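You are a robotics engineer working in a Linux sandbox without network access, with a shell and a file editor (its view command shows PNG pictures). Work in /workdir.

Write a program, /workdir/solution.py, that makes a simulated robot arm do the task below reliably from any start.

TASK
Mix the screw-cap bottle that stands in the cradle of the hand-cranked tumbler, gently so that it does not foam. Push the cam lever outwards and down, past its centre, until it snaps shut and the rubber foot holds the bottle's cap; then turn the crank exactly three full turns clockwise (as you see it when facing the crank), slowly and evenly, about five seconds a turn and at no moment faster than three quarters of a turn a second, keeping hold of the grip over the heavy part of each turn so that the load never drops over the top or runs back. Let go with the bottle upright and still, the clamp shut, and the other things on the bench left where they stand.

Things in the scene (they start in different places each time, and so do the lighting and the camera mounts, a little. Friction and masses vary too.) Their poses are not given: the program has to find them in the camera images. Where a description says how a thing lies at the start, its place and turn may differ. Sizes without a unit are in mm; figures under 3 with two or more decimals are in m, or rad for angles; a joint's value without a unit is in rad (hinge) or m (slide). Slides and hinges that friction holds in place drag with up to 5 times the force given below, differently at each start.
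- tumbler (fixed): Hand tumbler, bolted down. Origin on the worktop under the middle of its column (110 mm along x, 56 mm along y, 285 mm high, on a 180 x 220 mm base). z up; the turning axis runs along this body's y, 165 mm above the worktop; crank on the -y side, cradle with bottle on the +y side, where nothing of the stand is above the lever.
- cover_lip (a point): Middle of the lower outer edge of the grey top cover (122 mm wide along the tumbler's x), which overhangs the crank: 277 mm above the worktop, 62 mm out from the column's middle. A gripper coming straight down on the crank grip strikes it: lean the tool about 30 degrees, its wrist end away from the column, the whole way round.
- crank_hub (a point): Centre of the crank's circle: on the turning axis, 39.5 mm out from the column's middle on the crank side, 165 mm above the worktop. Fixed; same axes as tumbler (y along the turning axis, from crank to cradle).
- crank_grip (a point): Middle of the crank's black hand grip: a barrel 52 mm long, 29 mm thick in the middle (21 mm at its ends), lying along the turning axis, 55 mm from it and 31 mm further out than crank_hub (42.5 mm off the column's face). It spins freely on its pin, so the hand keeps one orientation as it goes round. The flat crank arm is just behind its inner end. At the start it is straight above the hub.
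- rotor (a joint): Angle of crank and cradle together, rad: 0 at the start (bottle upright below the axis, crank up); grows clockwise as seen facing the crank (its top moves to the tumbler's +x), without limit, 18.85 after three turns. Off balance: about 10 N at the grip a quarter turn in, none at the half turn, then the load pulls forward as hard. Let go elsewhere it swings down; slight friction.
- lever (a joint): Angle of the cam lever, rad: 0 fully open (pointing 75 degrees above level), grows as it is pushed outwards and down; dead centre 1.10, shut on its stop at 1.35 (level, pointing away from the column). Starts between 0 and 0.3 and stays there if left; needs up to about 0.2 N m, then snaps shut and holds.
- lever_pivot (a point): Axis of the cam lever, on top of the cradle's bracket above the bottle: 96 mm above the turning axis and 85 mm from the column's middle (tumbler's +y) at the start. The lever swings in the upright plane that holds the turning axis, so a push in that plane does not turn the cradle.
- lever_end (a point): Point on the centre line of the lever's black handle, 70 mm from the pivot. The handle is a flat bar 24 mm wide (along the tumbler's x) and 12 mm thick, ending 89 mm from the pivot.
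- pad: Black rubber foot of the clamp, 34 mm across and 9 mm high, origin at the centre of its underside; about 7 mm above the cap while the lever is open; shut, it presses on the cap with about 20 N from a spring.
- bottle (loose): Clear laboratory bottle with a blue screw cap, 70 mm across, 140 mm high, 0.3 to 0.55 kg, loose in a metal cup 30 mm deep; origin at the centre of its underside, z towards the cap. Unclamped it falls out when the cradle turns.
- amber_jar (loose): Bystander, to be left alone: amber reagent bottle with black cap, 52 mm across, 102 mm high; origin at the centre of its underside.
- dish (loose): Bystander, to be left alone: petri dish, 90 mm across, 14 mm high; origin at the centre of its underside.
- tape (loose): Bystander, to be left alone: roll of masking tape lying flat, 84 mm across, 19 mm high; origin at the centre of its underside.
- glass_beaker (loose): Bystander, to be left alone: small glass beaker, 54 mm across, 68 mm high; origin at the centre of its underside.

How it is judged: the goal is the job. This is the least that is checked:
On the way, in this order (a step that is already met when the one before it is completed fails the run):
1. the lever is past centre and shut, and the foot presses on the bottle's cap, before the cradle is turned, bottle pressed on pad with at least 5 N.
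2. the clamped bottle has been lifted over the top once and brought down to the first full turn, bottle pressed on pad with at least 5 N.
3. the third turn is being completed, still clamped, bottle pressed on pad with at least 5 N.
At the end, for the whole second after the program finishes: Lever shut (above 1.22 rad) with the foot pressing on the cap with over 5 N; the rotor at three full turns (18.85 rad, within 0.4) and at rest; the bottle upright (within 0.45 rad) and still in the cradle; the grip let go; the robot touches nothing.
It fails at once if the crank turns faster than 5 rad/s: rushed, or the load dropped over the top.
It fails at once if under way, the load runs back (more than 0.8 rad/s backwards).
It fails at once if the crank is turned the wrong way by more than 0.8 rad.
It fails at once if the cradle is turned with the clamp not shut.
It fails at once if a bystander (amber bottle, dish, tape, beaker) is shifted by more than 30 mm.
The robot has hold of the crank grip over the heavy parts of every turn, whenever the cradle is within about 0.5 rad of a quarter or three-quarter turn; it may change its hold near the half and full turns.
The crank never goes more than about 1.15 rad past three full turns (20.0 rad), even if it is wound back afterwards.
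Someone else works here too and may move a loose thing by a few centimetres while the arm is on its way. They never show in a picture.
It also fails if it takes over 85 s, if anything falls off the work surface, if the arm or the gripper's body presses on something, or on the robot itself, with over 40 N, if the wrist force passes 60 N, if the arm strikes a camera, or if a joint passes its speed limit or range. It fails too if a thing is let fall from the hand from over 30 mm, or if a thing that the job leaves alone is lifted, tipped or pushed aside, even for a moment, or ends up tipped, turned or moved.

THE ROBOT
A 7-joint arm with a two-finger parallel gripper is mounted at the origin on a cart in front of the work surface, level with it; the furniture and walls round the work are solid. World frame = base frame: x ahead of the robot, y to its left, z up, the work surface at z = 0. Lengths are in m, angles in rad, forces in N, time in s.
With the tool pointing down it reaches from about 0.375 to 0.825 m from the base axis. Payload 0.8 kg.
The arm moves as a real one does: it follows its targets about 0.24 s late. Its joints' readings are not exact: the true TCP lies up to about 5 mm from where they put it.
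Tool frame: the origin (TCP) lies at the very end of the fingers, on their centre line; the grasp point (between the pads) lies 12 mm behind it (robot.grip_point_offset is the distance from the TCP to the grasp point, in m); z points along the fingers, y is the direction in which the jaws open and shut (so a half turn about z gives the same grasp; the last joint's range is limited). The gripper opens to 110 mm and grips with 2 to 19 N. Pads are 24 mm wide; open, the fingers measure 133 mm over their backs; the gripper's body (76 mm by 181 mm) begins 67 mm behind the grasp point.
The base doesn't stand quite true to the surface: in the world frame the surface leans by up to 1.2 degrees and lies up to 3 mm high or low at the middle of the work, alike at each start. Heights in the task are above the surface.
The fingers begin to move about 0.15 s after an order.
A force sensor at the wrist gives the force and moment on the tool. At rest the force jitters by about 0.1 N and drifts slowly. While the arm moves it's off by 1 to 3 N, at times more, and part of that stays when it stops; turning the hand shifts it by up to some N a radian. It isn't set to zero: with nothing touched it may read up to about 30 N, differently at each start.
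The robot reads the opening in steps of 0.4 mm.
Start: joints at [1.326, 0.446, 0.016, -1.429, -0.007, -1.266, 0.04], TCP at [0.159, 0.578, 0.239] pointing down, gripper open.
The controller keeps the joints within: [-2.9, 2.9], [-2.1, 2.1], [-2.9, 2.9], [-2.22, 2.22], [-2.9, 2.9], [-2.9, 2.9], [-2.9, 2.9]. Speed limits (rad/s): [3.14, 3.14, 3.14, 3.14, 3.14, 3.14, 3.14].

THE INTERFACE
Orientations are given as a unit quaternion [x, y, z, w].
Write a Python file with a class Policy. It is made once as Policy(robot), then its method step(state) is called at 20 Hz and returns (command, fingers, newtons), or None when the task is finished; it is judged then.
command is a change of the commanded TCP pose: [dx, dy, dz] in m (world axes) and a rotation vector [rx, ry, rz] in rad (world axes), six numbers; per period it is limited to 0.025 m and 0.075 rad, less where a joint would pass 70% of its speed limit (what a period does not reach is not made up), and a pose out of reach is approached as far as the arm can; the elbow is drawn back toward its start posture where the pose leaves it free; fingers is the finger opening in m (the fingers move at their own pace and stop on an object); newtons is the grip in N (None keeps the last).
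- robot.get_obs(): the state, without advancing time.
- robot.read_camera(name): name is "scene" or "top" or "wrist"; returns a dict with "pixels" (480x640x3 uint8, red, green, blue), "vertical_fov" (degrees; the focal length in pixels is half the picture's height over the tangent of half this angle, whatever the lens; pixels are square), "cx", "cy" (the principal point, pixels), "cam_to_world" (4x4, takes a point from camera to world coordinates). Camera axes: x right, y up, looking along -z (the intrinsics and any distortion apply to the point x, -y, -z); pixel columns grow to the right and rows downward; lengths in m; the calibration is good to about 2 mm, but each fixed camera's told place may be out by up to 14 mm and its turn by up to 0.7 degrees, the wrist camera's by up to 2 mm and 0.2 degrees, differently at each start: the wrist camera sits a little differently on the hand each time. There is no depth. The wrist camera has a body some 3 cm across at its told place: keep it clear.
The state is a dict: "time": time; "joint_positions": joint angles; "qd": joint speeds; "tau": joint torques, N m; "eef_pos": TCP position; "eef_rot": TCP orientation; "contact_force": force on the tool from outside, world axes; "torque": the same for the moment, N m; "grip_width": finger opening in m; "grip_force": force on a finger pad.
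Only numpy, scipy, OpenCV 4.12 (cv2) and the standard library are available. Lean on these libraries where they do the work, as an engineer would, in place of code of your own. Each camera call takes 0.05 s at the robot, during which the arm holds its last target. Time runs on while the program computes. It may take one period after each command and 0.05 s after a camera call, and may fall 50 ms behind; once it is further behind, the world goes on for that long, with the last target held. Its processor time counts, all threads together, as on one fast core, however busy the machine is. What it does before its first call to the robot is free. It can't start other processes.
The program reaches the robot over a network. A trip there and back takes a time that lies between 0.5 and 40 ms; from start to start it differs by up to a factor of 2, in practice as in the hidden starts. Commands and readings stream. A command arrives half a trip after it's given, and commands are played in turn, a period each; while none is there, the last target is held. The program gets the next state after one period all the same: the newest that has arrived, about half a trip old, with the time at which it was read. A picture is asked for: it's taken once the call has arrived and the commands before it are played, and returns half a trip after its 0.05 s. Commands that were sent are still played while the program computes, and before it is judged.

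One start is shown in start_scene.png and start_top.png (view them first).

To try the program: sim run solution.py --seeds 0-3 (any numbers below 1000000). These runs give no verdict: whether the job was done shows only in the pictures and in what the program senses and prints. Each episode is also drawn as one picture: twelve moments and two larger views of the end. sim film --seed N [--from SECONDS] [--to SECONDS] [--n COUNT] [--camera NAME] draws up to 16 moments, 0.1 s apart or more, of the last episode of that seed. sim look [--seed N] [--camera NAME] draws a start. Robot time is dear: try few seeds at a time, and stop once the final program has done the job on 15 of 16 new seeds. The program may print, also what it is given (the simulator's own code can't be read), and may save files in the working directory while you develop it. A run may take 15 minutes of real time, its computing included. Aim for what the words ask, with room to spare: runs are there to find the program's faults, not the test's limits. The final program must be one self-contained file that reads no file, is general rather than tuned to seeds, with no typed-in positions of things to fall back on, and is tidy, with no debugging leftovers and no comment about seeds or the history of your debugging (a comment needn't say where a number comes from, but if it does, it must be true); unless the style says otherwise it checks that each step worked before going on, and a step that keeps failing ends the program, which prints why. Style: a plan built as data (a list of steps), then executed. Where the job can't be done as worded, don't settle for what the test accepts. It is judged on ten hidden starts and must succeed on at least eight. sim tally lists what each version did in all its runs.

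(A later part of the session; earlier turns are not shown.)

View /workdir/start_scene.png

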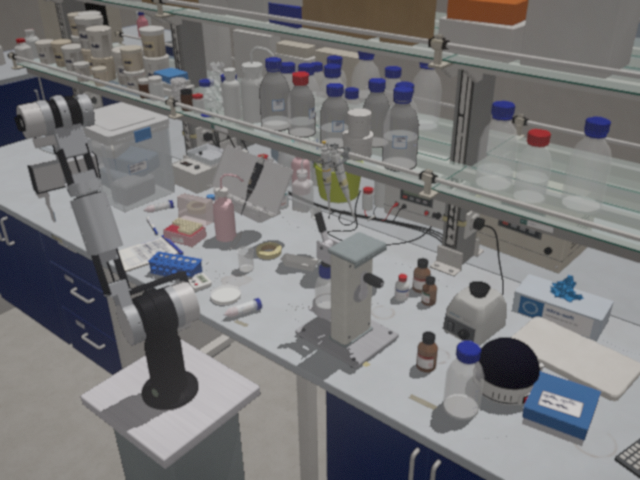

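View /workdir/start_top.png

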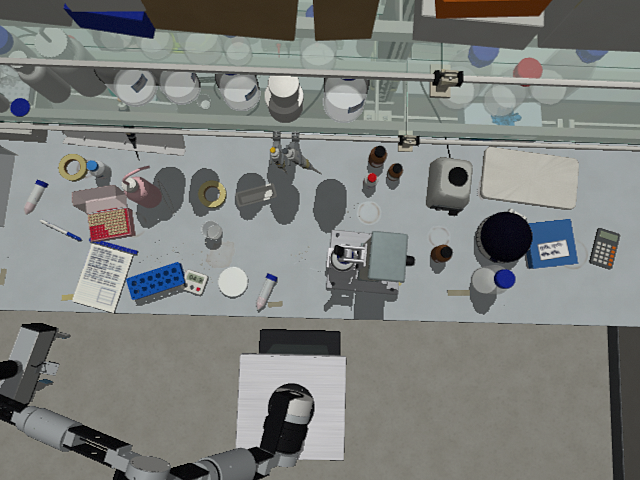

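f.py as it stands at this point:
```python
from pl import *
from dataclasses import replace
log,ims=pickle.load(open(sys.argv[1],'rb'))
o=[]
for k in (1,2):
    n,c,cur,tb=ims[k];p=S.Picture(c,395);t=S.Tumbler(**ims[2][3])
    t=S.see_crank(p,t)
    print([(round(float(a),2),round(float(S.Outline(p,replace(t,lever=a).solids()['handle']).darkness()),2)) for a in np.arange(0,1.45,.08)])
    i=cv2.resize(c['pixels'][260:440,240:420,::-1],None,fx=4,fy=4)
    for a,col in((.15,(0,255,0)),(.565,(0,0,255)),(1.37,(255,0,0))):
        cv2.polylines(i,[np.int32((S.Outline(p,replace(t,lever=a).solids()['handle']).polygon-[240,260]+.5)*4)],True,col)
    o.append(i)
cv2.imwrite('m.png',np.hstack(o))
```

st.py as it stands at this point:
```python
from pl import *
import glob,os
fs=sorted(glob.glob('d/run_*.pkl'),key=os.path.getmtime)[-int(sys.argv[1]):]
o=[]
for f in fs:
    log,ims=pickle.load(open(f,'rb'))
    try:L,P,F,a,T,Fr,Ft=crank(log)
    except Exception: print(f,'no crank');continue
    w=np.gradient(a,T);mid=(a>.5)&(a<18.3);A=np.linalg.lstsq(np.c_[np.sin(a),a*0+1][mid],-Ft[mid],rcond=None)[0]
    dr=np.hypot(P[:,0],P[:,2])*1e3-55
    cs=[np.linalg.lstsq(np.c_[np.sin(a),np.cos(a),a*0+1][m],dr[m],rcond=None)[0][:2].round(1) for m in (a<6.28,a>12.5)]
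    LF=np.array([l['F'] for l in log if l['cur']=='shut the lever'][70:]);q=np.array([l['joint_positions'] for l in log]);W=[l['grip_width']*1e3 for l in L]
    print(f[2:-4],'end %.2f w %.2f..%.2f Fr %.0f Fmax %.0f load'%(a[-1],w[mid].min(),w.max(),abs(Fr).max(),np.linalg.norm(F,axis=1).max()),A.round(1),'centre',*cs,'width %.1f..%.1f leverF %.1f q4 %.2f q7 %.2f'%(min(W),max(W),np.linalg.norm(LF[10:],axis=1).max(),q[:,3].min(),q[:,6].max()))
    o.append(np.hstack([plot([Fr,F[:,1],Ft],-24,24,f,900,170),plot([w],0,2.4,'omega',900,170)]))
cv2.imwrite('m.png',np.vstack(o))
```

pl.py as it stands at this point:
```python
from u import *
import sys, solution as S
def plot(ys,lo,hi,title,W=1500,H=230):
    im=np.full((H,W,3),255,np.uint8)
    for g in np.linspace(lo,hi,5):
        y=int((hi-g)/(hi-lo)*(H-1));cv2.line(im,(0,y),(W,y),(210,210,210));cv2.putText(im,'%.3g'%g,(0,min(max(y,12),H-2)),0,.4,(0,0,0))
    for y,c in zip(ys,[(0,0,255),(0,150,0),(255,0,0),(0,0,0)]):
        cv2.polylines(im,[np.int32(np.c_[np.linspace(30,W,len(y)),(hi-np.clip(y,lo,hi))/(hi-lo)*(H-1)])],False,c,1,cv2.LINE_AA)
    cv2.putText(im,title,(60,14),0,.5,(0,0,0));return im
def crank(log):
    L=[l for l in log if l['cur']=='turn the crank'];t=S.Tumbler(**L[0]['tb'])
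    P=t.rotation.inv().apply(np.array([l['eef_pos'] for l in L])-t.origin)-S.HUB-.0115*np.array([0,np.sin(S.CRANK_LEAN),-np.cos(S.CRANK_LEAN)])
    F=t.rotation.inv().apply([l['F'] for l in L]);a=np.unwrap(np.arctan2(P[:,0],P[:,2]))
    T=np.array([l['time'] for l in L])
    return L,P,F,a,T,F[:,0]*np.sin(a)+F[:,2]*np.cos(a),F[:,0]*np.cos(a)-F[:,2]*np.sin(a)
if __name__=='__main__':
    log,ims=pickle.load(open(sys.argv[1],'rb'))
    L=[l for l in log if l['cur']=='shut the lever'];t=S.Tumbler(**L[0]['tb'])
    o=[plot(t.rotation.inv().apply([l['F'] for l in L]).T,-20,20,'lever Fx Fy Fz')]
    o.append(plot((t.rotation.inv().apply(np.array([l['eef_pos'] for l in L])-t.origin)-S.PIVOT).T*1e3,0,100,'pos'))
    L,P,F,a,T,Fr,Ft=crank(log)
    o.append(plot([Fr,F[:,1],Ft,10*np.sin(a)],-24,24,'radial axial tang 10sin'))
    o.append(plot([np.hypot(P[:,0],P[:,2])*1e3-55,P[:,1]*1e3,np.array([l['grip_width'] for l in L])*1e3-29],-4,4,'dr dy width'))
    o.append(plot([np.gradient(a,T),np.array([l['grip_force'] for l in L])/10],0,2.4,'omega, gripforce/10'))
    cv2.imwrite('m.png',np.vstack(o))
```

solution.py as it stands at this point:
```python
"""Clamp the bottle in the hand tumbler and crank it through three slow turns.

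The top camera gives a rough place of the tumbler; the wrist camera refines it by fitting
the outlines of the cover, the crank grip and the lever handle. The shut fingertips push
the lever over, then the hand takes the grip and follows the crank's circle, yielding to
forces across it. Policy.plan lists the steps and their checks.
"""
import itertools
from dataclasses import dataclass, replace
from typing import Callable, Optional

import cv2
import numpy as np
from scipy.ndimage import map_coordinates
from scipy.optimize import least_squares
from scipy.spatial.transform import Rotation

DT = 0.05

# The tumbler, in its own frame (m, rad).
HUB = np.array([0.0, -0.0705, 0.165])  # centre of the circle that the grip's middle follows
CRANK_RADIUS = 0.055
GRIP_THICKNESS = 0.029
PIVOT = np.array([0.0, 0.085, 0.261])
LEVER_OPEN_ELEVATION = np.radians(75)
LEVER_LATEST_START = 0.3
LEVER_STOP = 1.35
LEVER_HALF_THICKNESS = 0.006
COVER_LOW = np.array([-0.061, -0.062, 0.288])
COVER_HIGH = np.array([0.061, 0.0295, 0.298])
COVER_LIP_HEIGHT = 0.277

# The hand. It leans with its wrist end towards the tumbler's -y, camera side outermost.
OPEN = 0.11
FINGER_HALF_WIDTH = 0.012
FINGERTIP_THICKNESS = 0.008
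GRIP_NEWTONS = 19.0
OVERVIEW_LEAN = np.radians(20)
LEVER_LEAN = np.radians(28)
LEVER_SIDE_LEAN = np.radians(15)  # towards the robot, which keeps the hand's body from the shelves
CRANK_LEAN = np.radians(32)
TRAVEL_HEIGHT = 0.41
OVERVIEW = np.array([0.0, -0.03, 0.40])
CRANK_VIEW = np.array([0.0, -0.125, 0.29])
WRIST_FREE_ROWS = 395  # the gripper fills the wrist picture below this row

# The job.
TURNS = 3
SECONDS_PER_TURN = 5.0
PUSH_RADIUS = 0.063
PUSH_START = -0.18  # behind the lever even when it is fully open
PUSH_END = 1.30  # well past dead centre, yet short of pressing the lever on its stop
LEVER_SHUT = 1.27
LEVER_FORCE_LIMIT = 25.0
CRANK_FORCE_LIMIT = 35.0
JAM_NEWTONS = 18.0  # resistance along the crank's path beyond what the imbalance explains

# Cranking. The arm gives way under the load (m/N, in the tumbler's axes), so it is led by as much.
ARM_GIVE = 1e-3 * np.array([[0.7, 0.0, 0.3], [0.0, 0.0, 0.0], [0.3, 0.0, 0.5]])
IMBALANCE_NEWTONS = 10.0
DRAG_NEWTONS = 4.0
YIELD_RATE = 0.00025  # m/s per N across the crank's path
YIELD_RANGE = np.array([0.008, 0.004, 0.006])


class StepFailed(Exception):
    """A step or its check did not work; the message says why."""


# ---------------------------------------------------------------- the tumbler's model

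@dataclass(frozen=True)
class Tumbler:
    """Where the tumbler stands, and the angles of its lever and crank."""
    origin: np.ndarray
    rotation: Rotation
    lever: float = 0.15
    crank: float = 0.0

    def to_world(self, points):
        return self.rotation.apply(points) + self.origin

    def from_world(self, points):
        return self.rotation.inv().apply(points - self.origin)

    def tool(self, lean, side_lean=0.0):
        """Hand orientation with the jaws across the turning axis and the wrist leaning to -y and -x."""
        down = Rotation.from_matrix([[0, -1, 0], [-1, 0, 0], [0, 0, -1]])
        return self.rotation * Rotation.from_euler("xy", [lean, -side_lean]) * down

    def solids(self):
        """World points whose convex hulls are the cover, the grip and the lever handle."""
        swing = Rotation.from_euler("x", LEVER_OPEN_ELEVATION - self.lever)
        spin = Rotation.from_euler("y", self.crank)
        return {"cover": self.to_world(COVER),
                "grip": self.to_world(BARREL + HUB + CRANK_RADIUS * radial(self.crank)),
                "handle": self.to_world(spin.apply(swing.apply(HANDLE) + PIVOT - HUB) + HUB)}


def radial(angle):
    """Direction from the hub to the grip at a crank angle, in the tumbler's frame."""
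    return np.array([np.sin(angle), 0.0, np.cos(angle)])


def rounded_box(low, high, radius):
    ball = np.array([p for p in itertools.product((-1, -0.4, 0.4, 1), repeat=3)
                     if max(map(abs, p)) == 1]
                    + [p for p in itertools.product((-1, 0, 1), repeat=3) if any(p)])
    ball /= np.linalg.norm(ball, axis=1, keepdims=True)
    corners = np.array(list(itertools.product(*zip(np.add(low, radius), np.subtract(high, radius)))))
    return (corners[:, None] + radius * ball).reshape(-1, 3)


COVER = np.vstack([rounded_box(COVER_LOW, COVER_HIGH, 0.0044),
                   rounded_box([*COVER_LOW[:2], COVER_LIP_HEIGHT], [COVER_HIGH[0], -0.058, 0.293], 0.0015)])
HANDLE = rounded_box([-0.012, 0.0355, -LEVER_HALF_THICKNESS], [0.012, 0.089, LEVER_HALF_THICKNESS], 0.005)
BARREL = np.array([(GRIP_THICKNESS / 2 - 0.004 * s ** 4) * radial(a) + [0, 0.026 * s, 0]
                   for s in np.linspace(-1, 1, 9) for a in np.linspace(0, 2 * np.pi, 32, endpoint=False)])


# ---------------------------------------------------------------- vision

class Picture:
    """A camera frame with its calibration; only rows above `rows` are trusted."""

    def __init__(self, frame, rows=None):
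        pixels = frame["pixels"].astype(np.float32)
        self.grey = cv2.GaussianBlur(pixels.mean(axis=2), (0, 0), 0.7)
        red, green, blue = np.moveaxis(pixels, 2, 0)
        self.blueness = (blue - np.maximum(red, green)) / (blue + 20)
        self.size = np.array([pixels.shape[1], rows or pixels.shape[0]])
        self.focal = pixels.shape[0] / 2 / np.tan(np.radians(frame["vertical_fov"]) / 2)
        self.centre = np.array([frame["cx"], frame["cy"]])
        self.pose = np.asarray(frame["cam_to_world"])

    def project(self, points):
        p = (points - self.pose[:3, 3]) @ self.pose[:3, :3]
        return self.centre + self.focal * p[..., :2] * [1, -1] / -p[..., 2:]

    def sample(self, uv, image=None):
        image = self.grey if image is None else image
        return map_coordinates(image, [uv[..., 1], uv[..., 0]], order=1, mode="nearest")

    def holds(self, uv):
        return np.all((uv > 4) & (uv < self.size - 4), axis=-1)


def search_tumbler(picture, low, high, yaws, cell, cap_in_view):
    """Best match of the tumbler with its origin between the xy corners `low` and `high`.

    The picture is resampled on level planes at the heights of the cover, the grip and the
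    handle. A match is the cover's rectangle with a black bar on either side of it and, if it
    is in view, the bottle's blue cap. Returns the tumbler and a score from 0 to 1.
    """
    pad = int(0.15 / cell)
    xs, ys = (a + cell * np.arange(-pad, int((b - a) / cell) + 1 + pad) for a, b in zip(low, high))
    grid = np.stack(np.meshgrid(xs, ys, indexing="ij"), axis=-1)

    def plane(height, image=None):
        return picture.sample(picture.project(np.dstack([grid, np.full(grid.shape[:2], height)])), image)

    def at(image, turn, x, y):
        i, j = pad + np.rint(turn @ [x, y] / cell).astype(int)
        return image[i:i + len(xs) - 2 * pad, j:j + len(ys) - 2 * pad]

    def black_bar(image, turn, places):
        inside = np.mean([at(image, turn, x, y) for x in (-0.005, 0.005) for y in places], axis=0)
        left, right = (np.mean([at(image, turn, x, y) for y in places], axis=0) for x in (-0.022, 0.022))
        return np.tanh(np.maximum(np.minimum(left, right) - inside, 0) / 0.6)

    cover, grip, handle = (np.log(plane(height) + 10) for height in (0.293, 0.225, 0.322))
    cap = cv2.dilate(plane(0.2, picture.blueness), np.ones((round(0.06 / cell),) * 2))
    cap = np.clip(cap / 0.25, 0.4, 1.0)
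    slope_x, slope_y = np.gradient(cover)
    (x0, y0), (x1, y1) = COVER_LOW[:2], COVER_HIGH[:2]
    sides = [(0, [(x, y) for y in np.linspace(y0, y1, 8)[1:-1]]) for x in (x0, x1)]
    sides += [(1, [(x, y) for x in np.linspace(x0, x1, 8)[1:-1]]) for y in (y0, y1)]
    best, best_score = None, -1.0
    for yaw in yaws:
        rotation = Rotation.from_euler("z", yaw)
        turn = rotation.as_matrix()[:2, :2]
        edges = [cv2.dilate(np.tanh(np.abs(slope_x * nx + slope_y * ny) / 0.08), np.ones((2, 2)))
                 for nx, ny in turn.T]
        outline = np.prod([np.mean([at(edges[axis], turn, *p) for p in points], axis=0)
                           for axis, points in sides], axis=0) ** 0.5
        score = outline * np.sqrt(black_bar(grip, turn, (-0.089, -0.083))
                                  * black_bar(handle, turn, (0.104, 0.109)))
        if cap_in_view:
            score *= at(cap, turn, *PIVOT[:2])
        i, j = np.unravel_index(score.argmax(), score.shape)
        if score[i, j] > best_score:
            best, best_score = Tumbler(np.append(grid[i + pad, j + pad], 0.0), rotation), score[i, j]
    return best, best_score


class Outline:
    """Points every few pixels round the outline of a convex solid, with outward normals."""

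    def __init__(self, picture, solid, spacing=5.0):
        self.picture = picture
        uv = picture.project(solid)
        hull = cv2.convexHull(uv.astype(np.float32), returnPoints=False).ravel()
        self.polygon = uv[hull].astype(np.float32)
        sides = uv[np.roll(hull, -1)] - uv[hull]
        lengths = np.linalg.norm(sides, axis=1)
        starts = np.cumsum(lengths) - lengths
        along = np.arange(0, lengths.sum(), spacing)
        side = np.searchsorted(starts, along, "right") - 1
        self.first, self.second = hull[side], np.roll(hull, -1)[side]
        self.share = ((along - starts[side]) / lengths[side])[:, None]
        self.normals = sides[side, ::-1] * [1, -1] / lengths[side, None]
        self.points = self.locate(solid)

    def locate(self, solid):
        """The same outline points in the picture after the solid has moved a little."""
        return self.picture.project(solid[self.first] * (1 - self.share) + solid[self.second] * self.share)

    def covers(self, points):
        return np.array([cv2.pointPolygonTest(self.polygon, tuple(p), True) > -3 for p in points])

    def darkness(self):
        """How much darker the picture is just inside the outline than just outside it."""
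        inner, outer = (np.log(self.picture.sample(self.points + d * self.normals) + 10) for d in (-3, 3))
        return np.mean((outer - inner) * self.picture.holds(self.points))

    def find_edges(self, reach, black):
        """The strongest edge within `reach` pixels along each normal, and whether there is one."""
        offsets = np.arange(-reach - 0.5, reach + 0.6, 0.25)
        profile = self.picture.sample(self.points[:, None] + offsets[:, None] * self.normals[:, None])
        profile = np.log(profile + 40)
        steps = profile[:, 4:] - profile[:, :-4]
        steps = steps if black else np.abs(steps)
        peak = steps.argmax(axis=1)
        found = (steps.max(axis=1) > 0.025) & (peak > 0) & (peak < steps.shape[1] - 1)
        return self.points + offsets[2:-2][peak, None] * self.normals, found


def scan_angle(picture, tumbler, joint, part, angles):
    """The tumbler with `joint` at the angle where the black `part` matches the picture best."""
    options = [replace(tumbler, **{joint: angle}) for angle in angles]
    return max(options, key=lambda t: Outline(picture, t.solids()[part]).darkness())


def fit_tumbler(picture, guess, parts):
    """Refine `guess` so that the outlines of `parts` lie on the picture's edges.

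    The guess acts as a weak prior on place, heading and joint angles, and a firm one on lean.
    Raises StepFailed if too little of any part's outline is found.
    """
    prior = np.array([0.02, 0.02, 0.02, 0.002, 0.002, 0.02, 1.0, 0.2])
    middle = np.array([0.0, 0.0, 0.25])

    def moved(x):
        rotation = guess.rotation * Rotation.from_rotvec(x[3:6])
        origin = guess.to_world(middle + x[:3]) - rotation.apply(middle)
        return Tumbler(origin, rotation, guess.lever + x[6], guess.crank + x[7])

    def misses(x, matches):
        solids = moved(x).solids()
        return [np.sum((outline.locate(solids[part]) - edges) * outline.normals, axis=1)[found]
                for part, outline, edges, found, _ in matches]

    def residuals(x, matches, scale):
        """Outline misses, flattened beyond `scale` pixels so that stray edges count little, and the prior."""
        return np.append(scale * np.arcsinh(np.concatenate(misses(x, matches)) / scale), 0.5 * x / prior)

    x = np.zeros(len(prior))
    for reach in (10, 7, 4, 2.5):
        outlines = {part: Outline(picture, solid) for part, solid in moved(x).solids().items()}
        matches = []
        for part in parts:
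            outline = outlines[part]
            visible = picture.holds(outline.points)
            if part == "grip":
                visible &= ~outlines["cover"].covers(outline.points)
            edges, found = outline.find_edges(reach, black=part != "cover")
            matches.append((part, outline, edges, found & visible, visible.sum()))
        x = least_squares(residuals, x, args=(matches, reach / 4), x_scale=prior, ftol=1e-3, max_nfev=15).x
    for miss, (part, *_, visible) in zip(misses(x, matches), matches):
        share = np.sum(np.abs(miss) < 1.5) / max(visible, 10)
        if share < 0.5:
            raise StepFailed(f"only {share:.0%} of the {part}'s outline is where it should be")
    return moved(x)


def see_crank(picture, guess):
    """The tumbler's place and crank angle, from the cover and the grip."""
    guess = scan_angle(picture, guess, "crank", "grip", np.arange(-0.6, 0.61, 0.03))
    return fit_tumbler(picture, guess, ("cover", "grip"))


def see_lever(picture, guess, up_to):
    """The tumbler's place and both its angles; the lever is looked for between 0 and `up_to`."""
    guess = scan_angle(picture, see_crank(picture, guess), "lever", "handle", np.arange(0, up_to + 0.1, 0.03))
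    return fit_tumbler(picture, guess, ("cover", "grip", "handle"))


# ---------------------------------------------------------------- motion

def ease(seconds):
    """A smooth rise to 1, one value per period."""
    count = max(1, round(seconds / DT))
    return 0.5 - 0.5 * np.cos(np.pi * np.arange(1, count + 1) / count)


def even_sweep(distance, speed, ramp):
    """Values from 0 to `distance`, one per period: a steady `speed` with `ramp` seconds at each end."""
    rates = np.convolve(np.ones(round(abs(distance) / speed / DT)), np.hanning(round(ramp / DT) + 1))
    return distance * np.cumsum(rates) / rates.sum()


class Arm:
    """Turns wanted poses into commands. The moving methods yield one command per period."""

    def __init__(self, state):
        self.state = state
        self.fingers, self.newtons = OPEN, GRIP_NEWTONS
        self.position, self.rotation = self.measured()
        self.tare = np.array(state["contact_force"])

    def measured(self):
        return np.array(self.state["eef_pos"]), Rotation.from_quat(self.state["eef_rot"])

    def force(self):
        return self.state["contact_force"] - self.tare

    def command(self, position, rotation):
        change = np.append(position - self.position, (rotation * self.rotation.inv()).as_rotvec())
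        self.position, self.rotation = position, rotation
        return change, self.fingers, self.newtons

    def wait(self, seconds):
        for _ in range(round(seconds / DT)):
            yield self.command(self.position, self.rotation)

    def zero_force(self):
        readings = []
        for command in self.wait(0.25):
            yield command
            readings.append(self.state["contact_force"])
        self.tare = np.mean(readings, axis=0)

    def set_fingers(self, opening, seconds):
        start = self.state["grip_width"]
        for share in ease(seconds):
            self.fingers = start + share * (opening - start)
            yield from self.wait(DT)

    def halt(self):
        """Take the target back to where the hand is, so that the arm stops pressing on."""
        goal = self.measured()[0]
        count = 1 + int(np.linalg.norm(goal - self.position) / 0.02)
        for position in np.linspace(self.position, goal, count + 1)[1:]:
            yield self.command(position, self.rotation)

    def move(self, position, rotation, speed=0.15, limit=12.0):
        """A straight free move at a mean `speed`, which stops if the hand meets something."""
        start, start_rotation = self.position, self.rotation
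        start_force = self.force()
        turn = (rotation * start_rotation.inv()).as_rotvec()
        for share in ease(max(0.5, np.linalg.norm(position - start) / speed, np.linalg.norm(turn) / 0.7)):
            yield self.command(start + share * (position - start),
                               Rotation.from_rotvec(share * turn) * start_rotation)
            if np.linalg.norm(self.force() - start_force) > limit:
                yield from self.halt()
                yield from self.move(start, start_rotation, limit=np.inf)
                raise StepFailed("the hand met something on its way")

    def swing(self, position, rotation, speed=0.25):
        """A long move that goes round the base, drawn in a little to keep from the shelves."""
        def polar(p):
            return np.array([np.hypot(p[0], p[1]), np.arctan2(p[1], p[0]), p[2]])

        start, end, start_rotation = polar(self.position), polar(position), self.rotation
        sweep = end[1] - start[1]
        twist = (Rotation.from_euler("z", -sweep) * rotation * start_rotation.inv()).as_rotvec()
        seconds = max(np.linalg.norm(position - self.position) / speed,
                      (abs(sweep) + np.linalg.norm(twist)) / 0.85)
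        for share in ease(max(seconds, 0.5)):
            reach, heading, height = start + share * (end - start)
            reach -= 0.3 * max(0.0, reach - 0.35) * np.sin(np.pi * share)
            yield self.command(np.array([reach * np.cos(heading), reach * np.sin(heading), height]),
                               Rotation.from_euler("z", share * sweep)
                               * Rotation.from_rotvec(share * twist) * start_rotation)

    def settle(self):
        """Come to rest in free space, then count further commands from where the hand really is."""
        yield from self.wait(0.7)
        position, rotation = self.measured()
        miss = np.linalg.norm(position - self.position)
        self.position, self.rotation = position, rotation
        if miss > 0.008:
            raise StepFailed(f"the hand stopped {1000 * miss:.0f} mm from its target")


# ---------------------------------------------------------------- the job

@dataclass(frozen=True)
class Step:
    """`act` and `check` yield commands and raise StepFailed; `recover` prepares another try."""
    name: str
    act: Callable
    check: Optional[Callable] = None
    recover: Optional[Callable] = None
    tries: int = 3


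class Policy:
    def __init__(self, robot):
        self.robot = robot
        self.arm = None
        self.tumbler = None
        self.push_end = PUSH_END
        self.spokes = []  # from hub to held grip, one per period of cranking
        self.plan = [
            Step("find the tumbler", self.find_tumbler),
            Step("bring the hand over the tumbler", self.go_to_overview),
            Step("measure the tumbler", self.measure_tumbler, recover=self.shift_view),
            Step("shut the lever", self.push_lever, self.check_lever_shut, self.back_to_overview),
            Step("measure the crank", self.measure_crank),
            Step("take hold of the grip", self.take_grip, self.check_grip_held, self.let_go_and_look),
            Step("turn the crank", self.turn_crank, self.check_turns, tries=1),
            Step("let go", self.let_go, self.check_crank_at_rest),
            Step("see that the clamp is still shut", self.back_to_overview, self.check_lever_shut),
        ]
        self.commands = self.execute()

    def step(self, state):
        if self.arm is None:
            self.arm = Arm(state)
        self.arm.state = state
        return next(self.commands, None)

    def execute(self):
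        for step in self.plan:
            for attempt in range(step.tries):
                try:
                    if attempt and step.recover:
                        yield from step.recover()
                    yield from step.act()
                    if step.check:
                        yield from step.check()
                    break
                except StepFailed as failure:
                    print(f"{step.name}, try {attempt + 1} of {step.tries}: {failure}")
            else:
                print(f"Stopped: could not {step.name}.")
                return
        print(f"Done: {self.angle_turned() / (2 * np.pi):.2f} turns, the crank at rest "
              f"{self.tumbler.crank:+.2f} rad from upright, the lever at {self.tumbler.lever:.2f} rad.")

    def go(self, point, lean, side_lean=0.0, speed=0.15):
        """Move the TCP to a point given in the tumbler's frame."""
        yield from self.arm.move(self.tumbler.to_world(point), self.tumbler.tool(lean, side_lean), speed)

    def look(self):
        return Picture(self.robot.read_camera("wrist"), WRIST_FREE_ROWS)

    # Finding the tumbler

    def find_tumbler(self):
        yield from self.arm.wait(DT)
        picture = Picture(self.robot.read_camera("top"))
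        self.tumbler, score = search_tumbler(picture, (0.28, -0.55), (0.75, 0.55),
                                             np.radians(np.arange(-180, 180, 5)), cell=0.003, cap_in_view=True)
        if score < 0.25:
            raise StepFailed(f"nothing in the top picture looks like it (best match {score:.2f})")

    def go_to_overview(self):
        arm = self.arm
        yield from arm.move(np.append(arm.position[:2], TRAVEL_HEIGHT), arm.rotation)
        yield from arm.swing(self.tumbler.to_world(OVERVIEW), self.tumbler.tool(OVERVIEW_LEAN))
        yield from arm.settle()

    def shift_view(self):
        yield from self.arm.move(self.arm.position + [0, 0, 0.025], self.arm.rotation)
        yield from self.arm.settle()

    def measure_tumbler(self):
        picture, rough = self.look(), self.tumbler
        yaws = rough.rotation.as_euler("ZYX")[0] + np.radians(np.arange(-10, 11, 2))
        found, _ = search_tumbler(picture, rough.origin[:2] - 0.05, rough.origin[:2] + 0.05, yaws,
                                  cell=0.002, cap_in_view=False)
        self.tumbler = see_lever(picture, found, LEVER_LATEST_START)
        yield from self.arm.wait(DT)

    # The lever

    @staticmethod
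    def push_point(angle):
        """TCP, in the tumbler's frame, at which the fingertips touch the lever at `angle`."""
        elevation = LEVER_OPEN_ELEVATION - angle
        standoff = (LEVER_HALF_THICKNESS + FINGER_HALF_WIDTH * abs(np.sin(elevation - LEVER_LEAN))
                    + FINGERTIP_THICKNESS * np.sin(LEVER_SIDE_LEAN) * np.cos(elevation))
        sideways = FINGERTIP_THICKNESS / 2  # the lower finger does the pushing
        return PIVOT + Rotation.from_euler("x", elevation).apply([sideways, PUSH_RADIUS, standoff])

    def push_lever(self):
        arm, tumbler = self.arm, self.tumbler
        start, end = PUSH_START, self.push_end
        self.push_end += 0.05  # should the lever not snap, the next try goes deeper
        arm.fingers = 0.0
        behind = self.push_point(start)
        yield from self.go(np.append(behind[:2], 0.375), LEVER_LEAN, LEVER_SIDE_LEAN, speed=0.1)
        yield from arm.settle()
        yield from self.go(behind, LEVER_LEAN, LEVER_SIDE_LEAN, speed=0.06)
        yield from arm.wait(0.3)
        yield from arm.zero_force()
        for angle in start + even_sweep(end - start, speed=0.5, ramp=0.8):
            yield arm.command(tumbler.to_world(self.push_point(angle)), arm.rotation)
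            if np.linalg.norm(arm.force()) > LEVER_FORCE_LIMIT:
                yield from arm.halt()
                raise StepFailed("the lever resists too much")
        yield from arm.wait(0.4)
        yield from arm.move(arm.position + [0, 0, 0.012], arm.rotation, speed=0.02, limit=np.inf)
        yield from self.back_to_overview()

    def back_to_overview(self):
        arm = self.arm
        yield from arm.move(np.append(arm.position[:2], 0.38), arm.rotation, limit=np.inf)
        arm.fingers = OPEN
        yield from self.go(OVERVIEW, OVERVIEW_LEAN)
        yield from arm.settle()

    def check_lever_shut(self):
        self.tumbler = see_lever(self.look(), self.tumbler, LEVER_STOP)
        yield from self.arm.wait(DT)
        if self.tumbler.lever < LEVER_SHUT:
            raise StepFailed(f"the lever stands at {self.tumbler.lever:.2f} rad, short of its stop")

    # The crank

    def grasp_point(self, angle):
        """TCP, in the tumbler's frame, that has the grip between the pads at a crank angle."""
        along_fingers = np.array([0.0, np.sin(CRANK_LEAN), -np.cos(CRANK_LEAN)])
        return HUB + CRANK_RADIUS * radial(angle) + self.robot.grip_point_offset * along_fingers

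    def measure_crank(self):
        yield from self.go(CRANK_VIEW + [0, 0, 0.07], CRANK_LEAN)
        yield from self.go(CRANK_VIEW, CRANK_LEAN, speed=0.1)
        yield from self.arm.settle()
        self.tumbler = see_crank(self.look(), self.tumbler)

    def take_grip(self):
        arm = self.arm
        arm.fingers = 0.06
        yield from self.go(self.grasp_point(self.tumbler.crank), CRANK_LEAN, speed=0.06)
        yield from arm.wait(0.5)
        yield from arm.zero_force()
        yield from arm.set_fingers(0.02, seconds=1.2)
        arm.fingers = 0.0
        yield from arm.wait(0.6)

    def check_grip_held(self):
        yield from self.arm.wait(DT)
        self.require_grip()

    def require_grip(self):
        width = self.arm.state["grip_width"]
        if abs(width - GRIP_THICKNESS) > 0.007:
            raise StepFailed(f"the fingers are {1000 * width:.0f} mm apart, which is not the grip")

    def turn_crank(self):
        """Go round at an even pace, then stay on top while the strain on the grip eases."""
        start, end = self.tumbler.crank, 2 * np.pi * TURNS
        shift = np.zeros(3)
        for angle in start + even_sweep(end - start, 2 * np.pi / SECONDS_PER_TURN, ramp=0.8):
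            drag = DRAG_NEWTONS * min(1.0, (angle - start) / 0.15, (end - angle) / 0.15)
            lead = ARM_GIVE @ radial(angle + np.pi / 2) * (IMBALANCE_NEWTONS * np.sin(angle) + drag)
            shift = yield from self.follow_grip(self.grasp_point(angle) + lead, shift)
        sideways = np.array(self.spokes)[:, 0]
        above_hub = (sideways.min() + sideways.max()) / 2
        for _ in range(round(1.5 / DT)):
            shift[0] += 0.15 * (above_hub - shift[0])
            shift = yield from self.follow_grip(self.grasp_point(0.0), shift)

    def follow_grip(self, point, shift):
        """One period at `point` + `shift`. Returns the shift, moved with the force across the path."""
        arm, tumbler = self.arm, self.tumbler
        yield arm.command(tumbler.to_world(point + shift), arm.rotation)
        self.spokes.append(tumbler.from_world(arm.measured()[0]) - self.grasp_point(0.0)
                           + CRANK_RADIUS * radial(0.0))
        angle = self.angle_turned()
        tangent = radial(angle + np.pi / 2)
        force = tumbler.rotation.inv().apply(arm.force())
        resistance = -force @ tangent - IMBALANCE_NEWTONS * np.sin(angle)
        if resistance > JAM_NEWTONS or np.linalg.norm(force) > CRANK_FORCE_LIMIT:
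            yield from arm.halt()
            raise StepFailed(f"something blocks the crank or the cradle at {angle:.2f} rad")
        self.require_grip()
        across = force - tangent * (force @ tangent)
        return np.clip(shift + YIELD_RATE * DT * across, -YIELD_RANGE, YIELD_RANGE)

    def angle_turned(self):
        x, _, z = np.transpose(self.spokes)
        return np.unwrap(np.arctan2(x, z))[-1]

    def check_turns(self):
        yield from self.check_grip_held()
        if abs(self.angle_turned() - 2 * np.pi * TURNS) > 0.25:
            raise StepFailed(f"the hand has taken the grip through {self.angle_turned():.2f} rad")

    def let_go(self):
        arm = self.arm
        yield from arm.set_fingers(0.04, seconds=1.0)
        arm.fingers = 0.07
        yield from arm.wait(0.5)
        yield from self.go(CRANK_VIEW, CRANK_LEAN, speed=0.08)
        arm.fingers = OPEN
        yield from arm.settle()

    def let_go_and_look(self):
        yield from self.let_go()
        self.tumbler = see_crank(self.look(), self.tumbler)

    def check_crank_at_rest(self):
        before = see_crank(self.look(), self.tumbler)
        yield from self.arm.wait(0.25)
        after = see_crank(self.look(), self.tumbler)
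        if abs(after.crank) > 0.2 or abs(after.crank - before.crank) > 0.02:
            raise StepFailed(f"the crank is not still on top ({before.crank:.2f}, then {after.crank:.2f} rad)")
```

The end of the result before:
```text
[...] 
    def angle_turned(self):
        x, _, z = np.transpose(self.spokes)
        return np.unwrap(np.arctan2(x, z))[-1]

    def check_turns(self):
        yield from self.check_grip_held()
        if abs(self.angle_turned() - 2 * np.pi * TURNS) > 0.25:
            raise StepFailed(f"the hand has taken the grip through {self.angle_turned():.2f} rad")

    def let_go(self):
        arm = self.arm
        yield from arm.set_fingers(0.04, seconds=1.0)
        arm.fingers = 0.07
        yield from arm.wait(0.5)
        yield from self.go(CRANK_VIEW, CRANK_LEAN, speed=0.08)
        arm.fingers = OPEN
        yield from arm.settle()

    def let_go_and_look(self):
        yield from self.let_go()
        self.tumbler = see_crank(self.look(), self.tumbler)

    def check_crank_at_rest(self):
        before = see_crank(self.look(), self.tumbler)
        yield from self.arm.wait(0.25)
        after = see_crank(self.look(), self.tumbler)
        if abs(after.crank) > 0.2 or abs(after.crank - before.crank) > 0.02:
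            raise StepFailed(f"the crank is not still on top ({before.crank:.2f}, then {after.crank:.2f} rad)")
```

```bash
cd /workdir; python3 - <<'E'
s=open('solution.py').read()
s=s.replace('''search_tumbler(picture, (0.28, -0.55), (0.75, 0.55),
                                             np.radians(np.arange(-180, 180, 5)), cell=0.003, cap_in_view=True)''','''search_tumbler(picture, *WORK_AREA, np.radians(np.arange(-180, 180, 5)),
                                             cell=0.003, cap_in_view=True)''')
s=s.replace("DT = 0.05\n","DT = 0.05\nWORK_AREA = (0.28, -0.55), (0.75, 0.55)  # xy corners of the part of the bench that is searched\n")
s=s.replace("        self.fingers, self.newtons = OPEN, GRIP_NEWTONS\n","        self.fingers = OPEN\n").replace("self.fingers, self.newtons\n","self.fingers, GRIP_NEWTONS\n")
open('solution.py','w').write(s)
E
sim run solution.py --seeds 76; sim run solution.py --seeds 1000-1007
```

```text
seed 76: ran (28.03 s, 0.53 s of it while the program computed)
  peaks (forces smoothed over 0.04 s; joint_speed as a share of its limit): {'wrist_N': 25.23, 'joint_speed': 0.21}
  printed:
    turn the crank, try 1 of 1: something blocks the crank or the cradle at 3.78 rad
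    Stopped: could not turn the crank.
seed 76 drawn, picture: /workdir/pics/film_17_76.png
1 run
seed 1000: ran (47.53 s, 0.57 s of it while the program computed)
  peaks (forces smoothed over 0.04 s; joint_speed as a share of its limit): {'wrist_N': 14.76, 'joint_speed': 0.2}
  printed:
    Done: 3.00 turns, the crank at rest -0.01 rad from upright, the lever at 1.38 rad.
seed 1001: ran (47.88 s, 0.74 s of it while the program computed)
  peaks (forces smoothed over 0.04 s; joint_speed as a share of its limit): {'wrist_N': 13.12, 'joint_speed': 0.23}
  printed:
    Done: 3.00 turns, the crank at rest +0.00 rad from upright, the lever at 1.35 rad.
seed 1002: ran (48.2 s, 0.53 s of it while the program computed)
  peaks (forces smoothed over 0.04 s; joint_speed as a share of its limit): {'wrist_N': 14.65, 'joint_speed': 0.2}
  printed:
    Done: 3.00 turns, the crank at rest -0.01 rad from upright, the lever at 1.31 rad.
seed 1003: ran (47.77 s, 0.49 s of it while the program computed)
  peaks (forces smoothed over 0.04 s; joint_speed as a share of its limit): {'wrist_N': 17.04, 'joint_speed': 0.22}
  printed:
    Done: 3.00 turns, the crank at rest -0.01 rad from upright, the lever at 1.37 rad.
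seed 1004: ran (48.22 s, 0.57 s of it while the program computed)
  peaks (forces smoothed over 0.04 s; joint_speed as a share of its limit): {'wrist_N': 16.28, 'joint_speed': 0.21}
  printed:
    Done: 3.00 turns, the crank at rest -0.01 rad from upright, the lever at 1.30 rad.
seed 1005: ran (48.02 s, 0.53 s of it while the program computed)
  peaks (forces smoothed over 0.04 s; joint_speed as a share of its limit): {'wrist_N': 14.82, 'joint_speed': 0.27}
  printed:
    Done: 3.00 turns, the crank at rest +0.01 rad from upright, the lever at 1.39 rad.
seed 1006: ran (48.06 s, 0.57 s of it while the program computed)
  peaks (forces smoothed over 0.04 s; joint_speed as a share of its limit): {'wrist_N': 15.29, 'joint_speed': 0.25}
  printed:
    Done: 3.00 turns, the crank at rest -0.01 rad from upright, the lever at 1.39 rad.
seed 1007: ran (48.38 s, 0.53 s of it while the program computed)
  peaks (forces smoothed over 0.04 s; joint_speed as a share of its limit): {'wrist_N': 14.51, 'joint_speed': 0.2}
  printed:
    Done: 3.00 turns, the crank at rest -0.00 rad from upright, the lever at 1.39 rad.
seed 1000 drawn, picture: /workdir/pics/film_25_1000.png
seed 1001 drawn, picture: /workdir/pics/film_25_1001.png
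seed 1002 drawn, picture: /workdir/pics/film_25_1002.png
seed 1003 drawn, picture: /workdir/pics/film_25_1003.png
seed 1004 drawn, picture: /workdir/pics/film_25_1004.png
seed 1005 drawn, picture: /workdir/pics/film_25_1005.png
seed 1006 drawn, picture: /workdir/pics/film_25_1006.png
seed 1007 drawn, picture: /workdir/pics/film_25_1007.png
8 run
```

```bash
cd /workdir; cat solution.py wrap.py > dev.py; sim run dev.py --seeds 1004; python3 st.py 1; cat > f.py <<'E'
from pl import *
from dataclasses import replace
import glob,os
fs=sorted(glob.glob('d/run_*.pkl'),key=os.path.getmtime)
o=[]
for f,k in ((fs[-1],2),(fs[-1],-1),(fs[-2],-1)):
    log,ims=pickle.load(open(f,'rb'))
    n,c,cur,tb=ims[k];p=S.Picture(c,395);t=S.see_crank(p,S.Tumbler(**tb));u=S.see_lever(p,t,1.35)
    print(u.lever,[(round(float(a),2),round(float(S.Outline(p,replace(t,lever=a).solids()['handle']).darkness()),2)) for a in np.arange(1.11,1.45,.03)])
    i=cv2.resize(c['pixels'][270:380,280:380,::-1],None,fx=6,fy=6)
    for tt,col in((u,(0,255,0)),(replace(u,lever=1.375),(255,0,0))):
        cv2.polylines(i,[np.int32((S.Outline(p,tt.solids()['handle']).polygon-[280,270]+.5)*6)],True,col)
    o.append(i)
cv2.imwrite('m.png',np.hstack(o))
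E
python3 f.py
```

View /workdir/m.png

```text
seed 1004: ran (48.21 s, 0.57 s of it while the program computed)
  peaks (forces smoothed over 0.04 s; joint_speed as a share of its limit): {'wrist_N': 16.29, 'joint_speed': 0.21}
  printed:
      fit [ 0.4971 -0.2668  0.2166] [-26.3   0.2   0.1] lever 0.090 crank -0.001
      fit [ 0.4972 -0.267   0.2168] [-26.4   0.2   0.1] lever 1.293 crank -0.001
      fit [ 0.4968 -0.2668  0.2169] [-26.5   0.2  -0. ] lever 1.293 crank -0.006
      fit [ 0.4966 -0.2672  0.2174] [-26.4   0.3  -0.1] lever 1.293 crank -0.012
      fit [ 0.4967 -0.2672  0.2173] [-26.1   0.2  -0.1] lever 1.293 crank -0.013
      fit [ 0.4973 -0.2669  0.2169] [-26.3   0.1   0.2] lever 1.299 crank -0.008
    Done: 3.00 turns, the crank at rest -0.01 rad from upright, the lever at 1.30 rad.
    d/run_2036.pkl [0.0, 0.1, 6.3, 6.5, 17.2, 19.3, 23.6, 41.0, 44.7]
seed 1004 drawn, picture: /workdir/pics/film_26_1004.png
1 run
run_2036 end 18.84 w 0.96..1.66 Fr 9 Fmax 16 load [11.2  3.7] centre [-0.3 -0. ] [-0.3 -0.1] width 28.3..28.3 leverF 4.8 q4 -1.77 q7 1.55
1.2942080902546935 [(1.11, 0.99), (1.14, 0.96), (1.17, 0.97), (1.2, 0.97), (1.23, 1.02), (1.26, 1.22), (1.29, 1.26), (1.32, 1.16), (1.35, 0.98), (1.38, 0.87), (1.41, 0.83), (1.44, 0.78)]
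1.3028093537555394 [(1.11, 0.79), (1.14, 0.8), (1.17, 0.84), (1.2, 0.85), (1.23, 0.93), (1.26, 1.1), (1.29, 1.23), (1.32, 1.18), (1.35, 1.03), (1.38, 0.89), (1.41, 0.85), (1.44, 0.81)]
1.3882199033574718 [(1.11, 1.09), (1.14, 1.11), (1.17, 1.22), (1.2, 1.21), (1.23, 1.2), (1.26, 1.15), (1.29, 1.12), (1.32, 1.15), (1.35, 1.36), (1.38, 1.45), (1.41, 1.37), (1.44, 1.16)]
```

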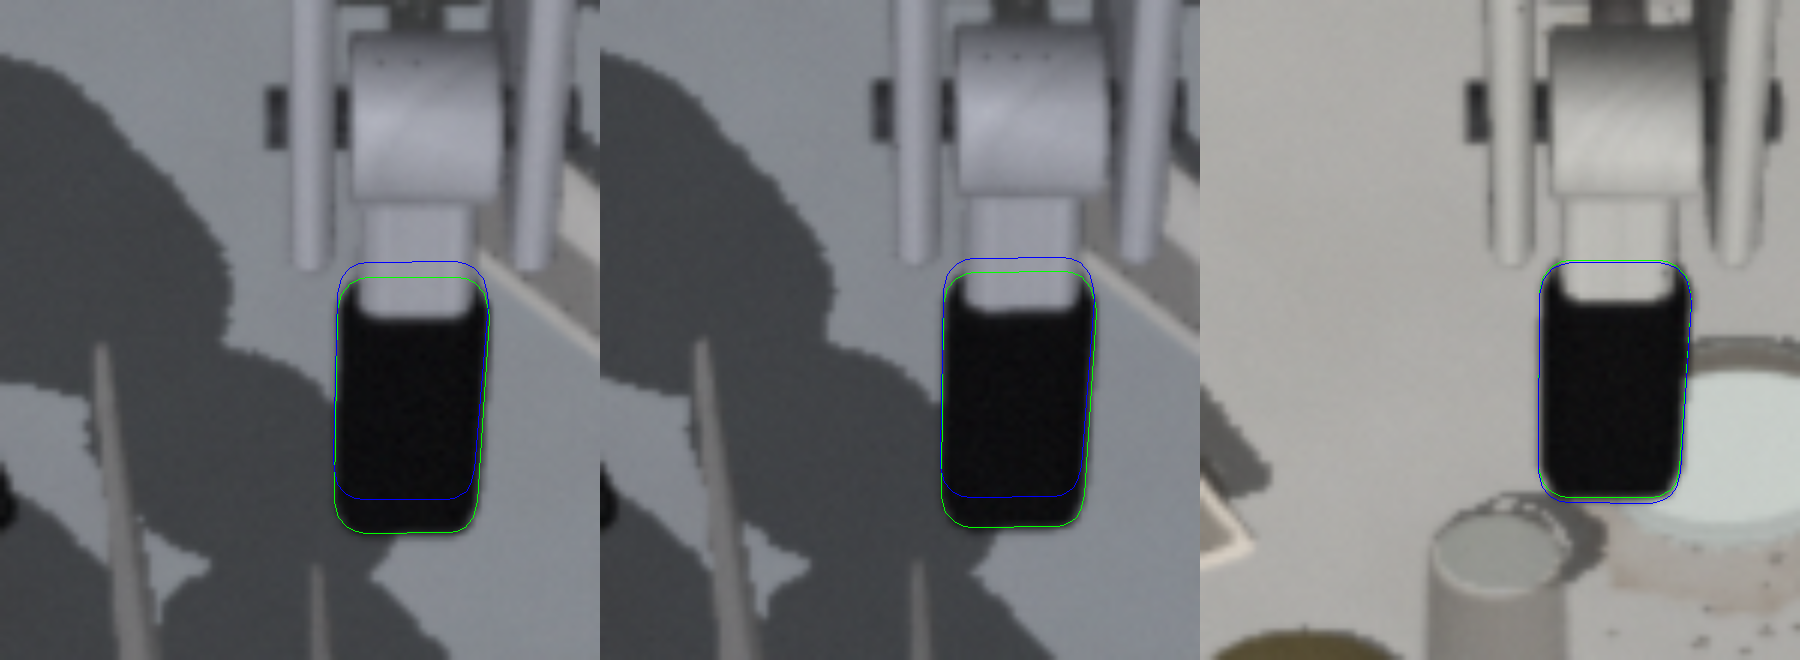

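```bash
cd /workdir; python3 - <<'E'
s=open('solution.py').read()
def rep(a,b):
    global s
    assert s.count(a)==1,a
    s=s.replace(a,b)
def cut(a,b,new):
    global s
    i=s.index(a);j=s.index(b,i) if b else len(s);s=s[:i]+new+s[j:]
cut("PUSH_END = ","LEVER_FORCE_LIMIT",'''PUSH_END = 1.27  # past dead centre; from here the lever is pressed home by feel
SEAT_END = 1.60
SEAT_NEWTONS = 6.0
LEVER_SHUT = 1.31
''')
rep("        self.push_end = PUSH_END\n","")
cut("        start, end = PUSH_START","        arm.fingers = 0.0","")
rep("self.push_point(start)","self.push_point(PUSH_START)")
rep("start + even_sweep(end - start, speed=0.5,","PUSH_START + even_sweep(PUSH_END - PUSH_START, speed=0.5,")
cut('''        yield from arm.wait(0.4)
        yield from arm.move(arm.position + [0, 0, 0.012]''',"    def back_to_overview",'''        yield from arm.wait(0.3)
        yield from self.seat_lever()
        yield from arm.move(arm.position + [0, 0, 0.012], arm.rotation, speed=0.015, limit=np.inf)
        yield from self.back_to_overview()

    def seat_lever(self):
        """Press on slowly until the stop is felt: a stiff lever does not snap all the way by itself."""
        arm = self.arm
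        for angle in np.arange(PUSH_END, SEAT_END, 0.1 * DT):
            yield arm.command(self.tumbler.to_world(self.push_point(angle)), arm.rotation)
            if arm.force()[2] > SEAT_NEWTONS:
                return
        raise StepFailed("the fingers did not feel the lever's stop")

''')
open('solution.py','w').write(s)
E
cat solution.py wrap.py > dev.py; for s in 1004 17; do sim run dev.py --seeds $s; done; python3 st.py 2; python3 - <<'E'
from pl import *
import glob,os
o=[]
for f in sorted(glob.glob('d/run_*.pkl'),key=os.path.getmtime)[-2:]:
    log,ims=pickle.load(open(f,'rb'))
    L=[l for l in log if l['cur']=='shut the lever'][65:-30];t=S.Tumbler(**L[0]['tb'])
    o.append(plot(t.rotation.inv().apply([l['F'] for l in L]).T,-12,12,'lever Fx Fy Fz'))
    o.append(plot((t.from_world(np.array([l['eef_pos'] for l in L]))-S.PIVOT).T*1e3,-5,35,'pos'))
cv2.imwrite('m.png',np.vstack(o))
E
```

View /workdir/m.png

```text
seed 1004: ran (50.26 s, 0.62 s of it while the program computed)
  peaks (forces smoothed over 0.04 s; joint_speed as a share of its limit): {'wrist_N': 16.33, 'joint_speed': 0.21}
  printed:
      fit [ 0.4971 -0.2668  0.2166] [-26.3   0.2   0.1] lever 0.090 crank -0.001
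      fit [ 0.4972 -0.2669  0.2167] [-26.4   0.2   0.1] lever 1.371 crank -0.010
      fit [ 0.497  -0.2675  0.2173] [-26.6   0.2   0. ] lever 1.371 crank -0.022
      fit [ 0.4964 -0.2672  0.2174] [-26.6   0.3  -0. ] lever 1.371 crank -0.009
      fit [ 0.4968 -0.2674  0.2174] [-26.1   0.2  -0. ] lever 1.371 crank -0.018
      fit [ 0.4972 -0.2668  0.2167] [-26.3   0.3   0.2] lever 1.371 crank -0.008
    Done: 3.00 turns, the crank at rest -0.01 rad from upright, the lever at 1.37 rad.
    d/run_2036.pkl [0.0, 0.1, 6.3, 6.5, 19.2, 21.4, 25.7, 43.0, 46.8]
seed 1004 drawn, picture: /workdir/pics/film_27_1004.png
1 run
seed 17: ran (49.28 s, 0.29 s of it while the program computed)
  peaks (forces smoothed over 0.04 s; joint_speed as a share of its limit): {'wrist_N': 12.87, 'joint_speed': 0.25}
  printed:
      fit [ 0.413  -0.365   0.2168] [-8.4  0.3  0.2] lever 0.130 crank -0.000
      fit [ 0.413  -0.3651  0.2169] [-8.3  0.4  0.2] lever 1.386 crank -0.017
      fit [ 0.4129 -0.364   0.2163] [-8.7  0.4  0.1] lever 1.386 crank -0.014
      fit [ 0.4128 -0.3642  0.2164] [-8.8  0.4 -0. ] lever 1.386 crank 0.011
      fit [ 0.4127 -0.3641  0.2163] [-8.8  0.5 -0. ] lever 1.386 crank 0.014
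      fit [ 0.413  -0.3649  0.2169] [-8.4  0.4  0.3] lever 1.385 crank 0.005
    Done: 3.00 turns, the crank at rest +0.01 rad from upright, the lever at 1.39 rad.
    d/run_4063.pkl [0.0, 0.1, 5.9, 6.0, 18.2, 20.3, 24.7, 42.0, 45.8]
seed 17 drawn, picture: /workdir/pics/film_28_17.png
1 run
run_2036 end 18.83 w 0.96..1.66 Fr 9 Fmax 17 load [11.2  3.8] centre [-0.8 -0.1] [-0.8 -0.1] width 28.3..28.3 leverF 7.9 q4 -1.77 q7 1.55
run_4063 end 18.85 w 1.00..1.92 Fr 10 Fmax 14 load [9.4 1.3] centre [-0.1  0.3] [-0.1  0.2] width 28.3..28.3 leverF 7.8 q4 -1.80 q7 1.05
```

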